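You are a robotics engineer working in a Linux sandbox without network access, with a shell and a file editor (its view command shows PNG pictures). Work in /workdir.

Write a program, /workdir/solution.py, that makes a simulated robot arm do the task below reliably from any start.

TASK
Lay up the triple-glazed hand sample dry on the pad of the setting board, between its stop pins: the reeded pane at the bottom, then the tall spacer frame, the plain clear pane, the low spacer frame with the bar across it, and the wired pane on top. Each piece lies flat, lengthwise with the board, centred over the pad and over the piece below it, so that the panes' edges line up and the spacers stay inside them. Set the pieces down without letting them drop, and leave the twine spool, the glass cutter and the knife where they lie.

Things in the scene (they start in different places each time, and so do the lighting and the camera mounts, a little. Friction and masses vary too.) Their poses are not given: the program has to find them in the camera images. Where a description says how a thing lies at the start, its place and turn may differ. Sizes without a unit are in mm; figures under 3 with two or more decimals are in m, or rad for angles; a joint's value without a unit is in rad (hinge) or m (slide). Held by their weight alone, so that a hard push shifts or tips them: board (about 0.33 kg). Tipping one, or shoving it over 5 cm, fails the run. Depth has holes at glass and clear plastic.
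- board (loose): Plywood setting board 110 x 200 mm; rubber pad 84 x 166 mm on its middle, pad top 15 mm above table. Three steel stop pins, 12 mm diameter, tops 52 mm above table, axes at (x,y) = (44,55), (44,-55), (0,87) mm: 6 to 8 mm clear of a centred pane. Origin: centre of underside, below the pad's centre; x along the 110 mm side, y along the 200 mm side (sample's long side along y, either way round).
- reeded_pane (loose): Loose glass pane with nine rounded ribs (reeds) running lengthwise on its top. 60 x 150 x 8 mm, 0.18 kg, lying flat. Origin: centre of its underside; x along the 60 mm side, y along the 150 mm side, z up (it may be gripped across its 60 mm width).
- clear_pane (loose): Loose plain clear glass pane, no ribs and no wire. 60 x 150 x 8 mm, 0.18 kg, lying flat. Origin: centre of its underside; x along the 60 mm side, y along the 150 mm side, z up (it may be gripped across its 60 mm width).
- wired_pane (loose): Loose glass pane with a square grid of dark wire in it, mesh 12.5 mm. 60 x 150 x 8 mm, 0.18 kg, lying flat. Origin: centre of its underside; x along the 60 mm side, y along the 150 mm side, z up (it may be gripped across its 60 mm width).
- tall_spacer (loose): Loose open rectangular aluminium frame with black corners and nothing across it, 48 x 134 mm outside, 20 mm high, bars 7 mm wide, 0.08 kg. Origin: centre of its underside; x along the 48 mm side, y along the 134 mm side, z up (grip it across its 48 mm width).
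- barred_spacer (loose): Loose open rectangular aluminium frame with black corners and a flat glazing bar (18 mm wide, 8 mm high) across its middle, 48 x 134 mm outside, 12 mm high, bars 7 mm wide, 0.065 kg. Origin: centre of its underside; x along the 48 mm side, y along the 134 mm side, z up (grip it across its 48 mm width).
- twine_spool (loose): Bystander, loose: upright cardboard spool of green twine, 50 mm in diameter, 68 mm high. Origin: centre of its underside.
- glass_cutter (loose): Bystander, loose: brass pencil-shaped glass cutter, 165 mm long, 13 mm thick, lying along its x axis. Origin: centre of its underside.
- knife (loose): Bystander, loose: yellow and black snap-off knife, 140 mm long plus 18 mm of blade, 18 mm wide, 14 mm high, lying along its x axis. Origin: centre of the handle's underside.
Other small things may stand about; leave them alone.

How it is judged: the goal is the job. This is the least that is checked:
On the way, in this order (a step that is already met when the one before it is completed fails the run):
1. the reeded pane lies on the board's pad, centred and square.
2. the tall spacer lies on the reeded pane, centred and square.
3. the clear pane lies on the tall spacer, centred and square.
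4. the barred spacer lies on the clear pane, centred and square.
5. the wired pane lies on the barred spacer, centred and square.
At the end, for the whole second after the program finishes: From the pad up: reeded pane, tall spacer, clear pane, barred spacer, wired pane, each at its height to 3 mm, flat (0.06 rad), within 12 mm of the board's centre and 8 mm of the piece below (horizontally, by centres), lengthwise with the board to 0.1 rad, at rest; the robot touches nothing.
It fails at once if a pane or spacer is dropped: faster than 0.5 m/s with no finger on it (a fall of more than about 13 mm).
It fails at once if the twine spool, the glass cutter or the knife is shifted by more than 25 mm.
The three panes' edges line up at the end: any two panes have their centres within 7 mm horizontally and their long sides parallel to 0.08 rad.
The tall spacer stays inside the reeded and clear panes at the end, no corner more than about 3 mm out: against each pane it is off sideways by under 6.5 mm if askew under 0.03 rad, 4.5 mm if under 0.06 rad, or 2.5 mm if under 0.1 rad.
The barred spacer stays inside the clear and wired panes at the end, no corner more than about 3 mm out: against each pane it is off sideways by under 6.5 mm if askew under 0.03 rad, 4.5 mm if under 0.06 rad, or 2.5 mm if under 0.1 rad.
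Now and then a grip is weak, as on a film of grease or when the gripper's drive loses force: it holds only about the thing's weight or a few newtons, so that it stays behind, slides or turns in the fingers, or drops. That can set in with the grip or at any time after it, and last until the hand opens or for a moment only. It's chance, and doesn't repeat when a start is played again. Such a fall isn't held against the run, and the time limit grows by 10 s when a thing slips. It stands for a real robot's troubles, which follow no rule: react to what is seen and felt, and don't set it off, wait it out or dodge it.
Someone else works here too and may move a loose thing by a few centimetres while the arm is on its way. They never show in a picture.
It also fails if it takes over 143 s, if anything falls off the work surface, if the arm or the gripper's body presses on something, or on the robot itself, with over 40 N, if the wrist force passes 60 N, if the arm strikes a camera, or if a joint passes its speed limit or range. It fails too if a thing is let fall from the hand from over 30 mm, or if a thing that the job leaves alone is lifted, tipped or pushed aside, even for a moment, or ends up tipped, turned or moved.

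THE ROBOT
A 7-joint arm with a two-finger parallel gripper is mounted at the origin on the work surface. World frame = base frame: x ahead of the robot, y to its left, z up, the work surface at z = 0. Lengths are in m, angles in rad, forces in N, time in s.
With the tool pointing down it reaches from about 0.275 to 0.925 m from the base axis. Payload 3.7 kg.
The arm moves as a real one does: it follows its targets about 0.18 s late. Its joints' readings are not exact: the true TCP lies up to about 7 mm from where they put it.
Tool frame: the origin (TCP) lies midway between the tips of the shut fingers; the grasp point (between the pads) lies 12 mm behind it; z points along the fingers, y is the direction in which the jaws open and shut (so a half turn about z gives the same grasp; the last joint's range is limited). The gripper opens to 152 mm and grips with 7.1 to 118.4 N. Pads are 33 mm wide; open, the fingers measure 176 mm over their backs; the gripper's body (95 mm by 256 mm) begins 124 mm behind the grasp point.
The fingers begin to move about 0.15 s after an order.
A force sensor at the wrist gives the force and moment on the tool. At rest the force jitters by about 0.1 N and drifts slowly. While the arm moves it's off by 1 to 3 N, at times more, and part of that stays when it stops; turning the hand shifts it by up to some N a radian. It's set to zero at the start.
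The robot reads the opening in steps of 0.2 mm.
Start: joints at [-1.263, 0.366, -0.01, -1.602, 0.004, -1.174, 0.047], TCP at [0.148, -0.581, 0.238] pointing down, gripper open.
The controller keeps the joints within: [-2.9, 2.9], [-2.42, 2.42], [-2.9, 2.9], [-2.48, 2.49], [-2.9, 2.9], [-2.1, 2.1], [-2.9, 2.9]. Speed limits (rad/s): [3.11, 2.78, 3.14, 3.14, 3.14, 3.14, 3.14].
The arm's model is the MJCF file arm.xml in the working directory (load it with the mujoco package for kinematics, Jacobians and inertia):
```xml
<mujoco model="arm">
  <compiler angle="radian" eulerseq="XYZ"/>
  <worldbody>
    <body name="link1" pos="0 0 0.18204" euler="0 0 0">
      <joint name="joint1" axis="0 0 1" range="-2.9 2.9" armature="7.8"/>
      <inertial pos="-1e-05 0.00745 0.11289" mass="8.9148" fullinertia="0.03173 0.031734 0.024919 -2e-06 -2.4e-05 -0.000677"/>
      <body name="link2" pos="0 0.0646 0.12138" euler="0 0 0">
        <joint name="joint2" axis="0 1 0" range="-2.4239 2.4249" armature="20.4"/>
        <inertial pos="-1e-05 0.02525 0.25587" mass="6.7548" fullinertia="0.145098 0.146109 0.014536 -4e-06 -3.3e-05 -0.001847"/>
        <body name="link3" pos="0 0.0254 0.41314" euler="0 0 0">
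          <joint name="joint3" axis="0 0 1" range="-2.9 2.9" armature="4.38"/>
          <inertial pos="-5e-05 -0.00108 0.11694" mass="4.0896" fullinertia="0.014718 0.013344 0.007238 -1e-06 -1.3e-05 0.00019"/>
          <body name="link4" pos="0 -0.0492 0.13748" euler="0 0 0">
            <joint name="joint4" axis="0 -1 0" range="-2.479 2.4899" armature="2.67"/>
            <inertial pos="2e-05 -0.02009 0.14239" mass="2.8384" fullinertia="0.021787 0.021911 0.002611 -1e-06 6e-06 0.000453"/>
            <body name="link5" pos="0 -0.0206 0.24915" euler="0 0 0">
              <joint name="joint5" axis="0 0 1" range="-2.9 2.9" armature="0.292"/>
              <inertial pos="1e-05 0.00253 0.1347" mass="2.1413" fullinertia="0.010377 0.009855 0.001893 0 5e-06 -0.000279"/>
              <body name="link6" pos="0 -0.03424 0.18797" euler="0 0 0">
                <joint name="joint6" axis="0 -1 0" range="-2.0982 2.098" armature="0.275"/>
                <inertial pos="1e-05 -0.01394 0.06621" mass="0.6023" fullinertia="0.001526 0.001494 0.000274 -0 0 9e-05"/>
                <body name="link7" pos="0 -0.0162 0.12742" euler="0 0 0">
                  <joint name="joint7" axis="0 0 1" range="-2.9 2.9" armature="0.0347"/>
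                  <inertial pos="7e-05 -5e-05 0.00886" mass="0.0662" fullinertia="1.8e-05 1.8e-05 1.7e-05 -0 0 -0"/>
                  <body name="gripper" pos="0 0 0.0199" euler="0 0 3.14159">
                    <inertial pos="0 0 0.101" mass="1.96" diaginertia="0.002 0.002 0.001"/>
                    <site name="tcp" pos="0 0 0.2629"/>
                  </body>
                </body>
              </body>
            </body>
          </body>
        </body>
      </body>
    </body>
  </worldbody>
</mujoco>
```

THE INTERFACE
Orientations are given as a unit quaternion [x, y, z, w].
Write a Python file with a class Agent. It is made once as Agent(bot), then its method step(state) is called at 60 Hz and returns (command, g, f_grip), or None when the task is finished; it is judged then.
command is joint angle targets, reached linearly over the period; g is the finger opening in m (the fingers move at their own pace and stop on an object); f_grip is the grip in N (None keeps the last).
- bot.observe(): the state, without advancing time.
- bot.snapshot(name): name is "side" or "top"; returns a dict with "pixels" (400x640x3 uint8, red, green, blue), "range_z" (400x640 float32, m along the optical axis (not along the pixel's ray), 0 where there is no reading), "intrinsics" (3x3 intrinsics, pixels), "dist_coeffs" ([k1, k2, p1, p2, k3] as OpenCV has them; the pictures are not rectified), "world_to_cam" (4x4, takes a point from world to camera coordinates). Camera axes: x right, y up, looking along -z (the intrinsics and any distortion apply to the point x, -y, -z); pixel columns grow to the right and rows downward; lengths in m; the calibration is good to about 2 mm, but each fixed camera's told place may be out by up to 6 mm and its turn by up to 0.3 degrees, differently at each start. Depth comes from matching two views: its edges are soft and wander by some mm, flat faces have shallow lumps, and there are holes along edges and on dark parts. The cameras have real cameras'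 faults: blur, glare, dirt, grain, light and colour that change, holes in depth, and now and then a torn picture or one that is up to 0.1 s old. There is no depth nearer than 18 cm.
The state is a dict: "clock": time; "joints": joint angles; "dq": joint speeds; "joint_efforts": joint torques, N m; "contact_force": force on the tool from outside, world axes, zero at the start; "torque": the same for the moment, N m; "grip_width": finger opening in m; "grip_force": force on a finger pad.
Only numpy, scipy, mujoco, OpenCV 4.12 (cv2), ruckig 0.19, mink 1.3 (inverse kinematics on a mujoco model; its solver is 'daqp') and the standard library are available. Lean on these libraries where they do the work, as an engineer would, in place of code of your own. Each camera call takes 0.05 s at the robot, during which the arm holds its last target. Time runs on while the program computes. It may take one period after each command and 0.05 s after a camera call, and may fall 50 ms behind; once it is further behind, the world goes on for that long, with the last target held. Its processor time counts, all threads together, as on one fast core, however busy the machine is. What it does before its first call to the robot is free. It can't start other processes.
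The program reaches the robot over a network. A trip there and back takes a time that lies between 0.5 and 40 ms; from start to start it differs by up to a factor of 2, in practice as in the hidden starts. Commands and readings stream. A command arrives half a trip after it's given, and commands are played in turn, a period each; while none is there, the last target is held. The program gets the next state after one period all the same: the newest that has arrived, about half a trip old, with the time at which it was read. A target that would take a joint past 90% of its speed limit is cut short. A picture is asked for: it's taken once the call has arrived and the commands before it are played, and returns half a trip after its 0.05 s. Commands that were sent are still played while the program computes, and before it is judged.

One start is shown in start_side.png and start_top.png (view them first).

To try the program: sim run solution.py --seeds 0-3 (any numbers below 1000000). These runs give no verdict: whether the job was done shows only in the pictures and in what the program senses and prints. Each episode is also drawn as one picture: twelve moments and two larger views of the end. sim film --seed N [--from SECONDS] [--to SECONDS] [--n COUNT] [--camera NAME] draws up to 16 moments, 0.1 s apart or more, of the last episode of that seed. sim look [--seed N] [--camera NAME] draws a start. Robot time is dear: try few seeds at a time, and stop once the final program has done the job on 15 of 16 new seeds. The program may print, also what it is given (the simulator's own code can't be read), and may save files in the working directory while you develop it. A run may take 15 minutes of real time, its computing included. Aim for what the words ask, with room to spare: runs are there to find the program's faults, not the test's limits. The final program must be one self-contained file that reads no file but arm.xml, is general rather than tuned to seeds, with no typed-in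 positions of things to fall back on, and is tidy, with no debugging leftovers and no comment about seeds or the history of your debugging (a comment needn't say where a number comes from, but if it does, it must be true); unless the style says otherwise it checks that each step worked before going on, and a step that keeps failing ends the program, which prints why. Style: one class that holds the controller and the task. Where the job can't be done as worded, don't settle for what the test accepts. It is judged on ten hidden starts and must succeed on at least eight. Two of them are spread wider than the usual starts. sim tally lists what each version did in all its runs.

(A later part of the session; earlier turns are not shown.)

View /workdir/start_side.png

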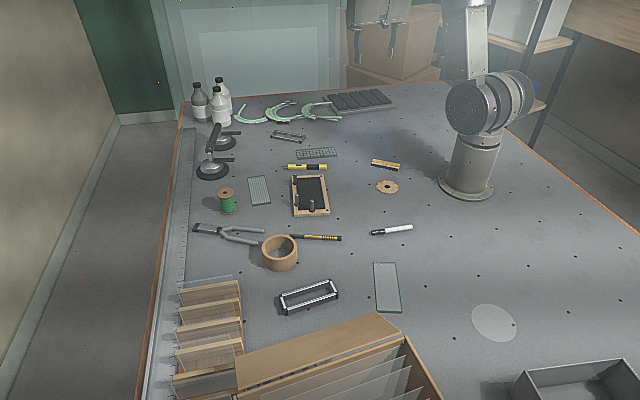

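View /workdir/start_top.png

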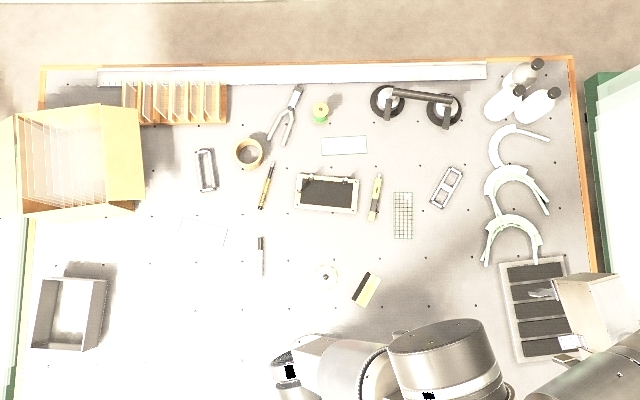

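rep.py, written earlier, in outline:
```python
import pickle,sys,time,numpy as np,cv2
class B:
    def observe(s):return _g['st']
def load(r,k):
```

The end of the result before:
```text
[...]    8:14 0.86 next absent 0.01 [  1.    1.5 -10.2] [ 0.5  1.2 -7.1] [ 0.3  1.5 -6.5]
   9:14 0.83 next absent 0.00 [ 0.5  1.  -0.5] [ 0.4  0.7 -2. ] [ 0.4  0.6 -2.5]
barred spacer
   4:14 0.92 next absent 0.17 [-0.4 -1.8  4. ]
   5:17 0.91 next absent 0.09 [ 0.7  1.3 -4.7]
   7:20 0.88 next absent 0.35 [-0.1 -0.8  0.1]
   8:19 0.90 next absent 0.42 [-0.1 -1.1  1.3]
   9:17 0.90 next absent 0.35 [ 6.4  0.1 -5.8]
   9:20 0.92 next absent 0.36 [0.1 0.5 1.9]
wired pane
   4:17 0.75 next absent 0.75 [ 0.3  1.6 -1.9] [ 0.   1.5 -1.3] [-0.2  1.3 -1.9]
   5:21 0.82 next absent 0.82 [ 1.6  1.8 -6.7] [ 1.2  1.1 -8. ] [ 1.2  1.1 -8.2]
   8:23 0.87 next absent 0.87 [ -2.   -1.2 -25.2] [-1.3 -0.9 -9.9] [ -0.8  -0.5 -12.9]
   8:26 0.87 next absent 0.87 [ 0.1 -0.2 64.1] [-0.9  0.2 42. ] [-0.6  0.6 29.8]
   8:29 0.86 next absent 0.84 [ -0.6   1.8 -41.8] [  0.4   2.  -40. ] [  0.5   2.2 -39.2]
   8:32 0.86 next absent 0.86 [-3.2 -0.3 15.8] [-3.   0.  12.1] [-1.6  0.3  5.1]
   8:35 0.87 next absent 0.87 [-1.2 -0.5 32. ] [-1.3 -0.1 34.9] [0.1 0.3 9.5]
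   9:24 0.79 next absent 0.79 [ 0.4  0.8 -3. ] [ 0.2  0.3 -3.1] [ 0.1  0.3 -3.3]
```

```bash
cd /workdir; python - <<'E'
import pickle,numpy as np
np.set_printoptions(precision=1,suppress=True,linewidth=200)
L=np.array(pickle.load(open('data/r8.log','rb')))
for r in L[(L[:,0]>87)&(L[:,0]<108)][::12]:
    if r[-2]<.075:print('%.2f'%r[0],'yaw cmd %.0f act %.0f'%(r[4]*1e3%3141.6,r[-1]*1e3%3141.6),r[-4:-1]*1e3,'F',r[5:8],'T',r[8:11]*100,'w %.1f f %.0f'%(r[11]*1e3,r[12]))
E
python - <<'E'
import sys;sys.argv=['']
from rep import *
for k in (23,26,29,32,35):
    a,V=load(8,k);p=a.things['wired pane'].pose;z=LEVEL['wired pane'];P=[]
    for v in V:
        idx=a.pixels_near(v,PANES[0],p,z+.004,-.004);ok=~v.hole[idx]&(v.height[idx]>z-.012);P.append(a.on_plane(v.cam,idx,z+.004)[ok]-p[:2])
    Y=np.linspace(-.1,.1,101);print(k,[Y[np.argmax([abs(np.exp(2j*np.pi*(Q@turn(p[2]+y))/.0125).sum(0)).sum() for y in Y])].round(3) for Q in P])
E
```

```text
87.22 yaw cmd 113 act 112 [ 377.3 -328.9   65.8] F [-0.2  0.3 -1.9] T [-1.2  1.7 -0. ] w 59.8 f 22
87.42 yaw cmd 113 act 112 [ 377.9 -329.4   64.9] F [ 0.1  0.1 -1.8] T [-2.  -1.1  0.4] w 59.8 f 22
87.62 yaw cmd 113 act 112 [ 378.  -329.5   64.8] F [-0.   0.1 -1.7] T [-1.2  0.1 -0.3] w 59.8 f 22
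87.82 yaw cmd 113 act 112 [ 378.2 -329.7   64.6] F [ 0.1  0.2 -1.6] T [-1.3  0.4 -0.2] w 59.8 f 22
88.02 yaw cmd 113 act 112 [ 378.2 -329.7   63.9] F [-0.2  0.2 -1.4] T [-0.9 -0.8  0.5] w 59.8 f 22
88.22 yaw cmd 113 act 112 [ 378.  -329.5   62.7] F [-0.1  1.   6.4] T [28.8 -2.2  0.2] w 59.8 f 22
88.42 yaw cmd 113 act 112 [ 377.9 -329.5   62.6] F [-0.8  0.6 -0.5] T [ 7.3 11.2  0.5] w 63.5 f 0
88.62 yaw cmd 113 act 112 [ 378.  -329.5   62.6] F [ 0.4  0.1 -0.3] T [-1.9 -0.6 -1. ] w 79.6 f 0
88.82 yaw cmd 113 act 112 [ 375.5 -327.6   71. ] F [ 0.  -0.4 -1.9] T [ 0.4  2.7 -0.7] w 79.8 f 0
92.95 yaw cmd 88 act 88 [ 375.6 -329.4   65.6] F [ 0.3  0.4 -0.4] T [-0.2  0.5 -0.5] w 74.5 f 0
93.15 yaw cmd 88 act 88 [ 376.3 -329.9   64.6] F [0.3 0.1 0.3] T [-0.6 -0.9  0.1] w 74.5 f 0
93.35 yaw cmd 88 act 88 [ 376.4 -330.    64.5] F [ 0.  -0.1  0. ] T [-1.4  0.3 -1. ] w 72.7 f 0
93.55 yaw cmd 88 act 88 [ 376.5 -330.1   64.5] F [-0.1 -0.1  1.1] T [-2.3  4.5 -0.1] w 59.8 f 22
93.75 yaw cmd 88 act 88 [ 376.5 -330.1   64.5] F [-0.  -0.2  1. ] T [-2.3  4.2 -0.7] w 59.8 f 22
93.95 yaw cmd 88 act 88 [ 374.7 -328.7   66. ] F [ 0.2 -0.7 -1.2] T [-2.9 -0.6 -0.4] w 59.8 f 22
96.42 yaw cmd 113 act 114 [ 377.9 -328.3   69.8] F [ 0.2 -0.1 -2.6] T [-1.   0.2 -0.1] w 59.8 f 22
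96.62 yaw cmd 113 act 114 [ 378.1 -328.5   66.6] F [ 0.1 -0.1 -1.5] T [-0.9 -2.   0.2] w 59.8 f 22
96.82 yaw cmd 113 act 114 [ 378.3 -328.6   66.5] F [ 0.1 -0.2 -1.3] T [-1.2 -0.6  0.3] w 59.8 f 22
97.02 yaw cmd 113 act 114 [ 378.5 -328.8   66.4] F [-0.2 -0.2 -1.2] T [-0.2  0.5 -0.2] w 59.8 f 22
97.22 yaw cmd 113 act 114 [ 378.5 -328.8   65.7] F [ 0.2 -0.  -1.4] T [-0.2  0.1 -0.2] w 59.8 f 22
97.42 yaw cmd 113 act 114 [ 378.3 -328.6   64.5] F [-0.6  1.   9.5] T [31.8 14.4  0.4] w 59.8 f 22
97.62 yaw cmd 113 act 114 [ 378.3 -328.6   64.5] F [ 0.4 -0.4  0.8] T [-6.7 -5.4  0.3] w 66.0 f 0
97.82 yaw cmd 113 act 113 [ 377.9 -328.9   64.5] F [-0.1 -0.2  0.2] T [-2.7 -1.8  0.5] w 79.6 f 0
98.02 yaw cmd 113 act 113 [ 375.6 -327.3   74.7] F [-0.5  0.2 -1.3] T [ 0.7  1.  -0.1] w 79.8 f 0
102.15 yaw cmd 177 act 176 [ 377.3 -328.3   65. ] F [-0.  -0.2 -0.8] T [-1.   0.7  0.2] w 74.5 f 0
102.35 yaw cmd 177 act 176 [ 378.1 -328.9   64.6] F [ 0.1  0.1 -0.1] T [-1.1 -0.8  0.1] w 74.5 f 0
102.55 yaw cmd 177 act 176 [ 378.2 -328.9   64.6] F [-0.1 -0.2 -0.1] T [-2.4  0.6 -0.4] w 68.1 f 0
102.75 yaw cmd 177 act 177 [ 378.6 -328.6   64.5] F [-0.5 -0.5  2.6] T [-14.8  17.5  -0. ] w 60.5 f 22
102.95 yaw cmd 177 act 177 [ 378.6 -328.6   64.5] F [-0.5 -0.4  2.7] T [-13.6  16.9  -0.7] w 60.5 f 22
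103.15 yaw cmd 177 act 177 [ 376.4 -326.9   66.9] F [-1.   0.3 -2.8] T [ 7.3  9.9 -0.5] w 60.5 f 22
105.82 yaw cmd 113 act 114 [ 377.8 -327.5   69.6] F [-0.4 -0.2 -3.2] T [-1.  -0.7 -0. ] w 60.5 f 22
106.02 yaw cmd 113 act 114 [ 378.2 -327.8   66.4] F [ 0.2 -0.2 -1.9] T [-2.5 -1.  -0. ] w 60.5 f 22
106.22 yaw cmd 113 act 114 [ 378.4 -328.    66.3] F [ 0.1  0.  -1.8] T [-1.5 -0.5  0.3] w 60.5 f 22
106.42 yaw cmd 113 act 114 [ 378.5 -328.1   66.2] F [ 0.   0.1 -1.5] T [-1.5 -0.1  0.6] w 60.5 f 22
106.62 yaw cmd 113 act 114 [ 378.7 -328.2   66. ] F [ 0.2  0.1 -1.9] T [-1.3  0.2  0.2] w 60.5 f 22
106.82 yaw cmd 113 act 114 [ 378.5 -328.1   64.7] F [ 0.   0.1 -1.6] T [-1.5 -0.4 -0.1] w 60.5 f 22
107.02 yaw cmd 113 act 114 [ 378.5 -328.1   64.4] F [-0.2  1.  13. ] T [35.   6.6 -0.9] w 60.5 f 22
107.22 yaw cmd 113 act 114 [ 378.4 -328.    64.4] F [ 0.4 -0.2  0.2] T [ 0.6 -1.5  0.3] w 79.6 f 0
107.42 yaw cmd 113 act 114 [ 375.7 -325.9   67.9] F [-0.5  1.  -1.4] T [ 5.2  6.7 -0. ] w 80.5 f 0
23 [np.float64(-0.004), np.float64(-0.006)]
26 [np.float64(0.012), np.float64(0.016)]
29 [np.float64(-0.042), np.float64(-0.048)]
32 [np.float64(0.002), np.float64(0.002)]
35 [np.float64(-0.004), np.float64(-0.004)]
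```

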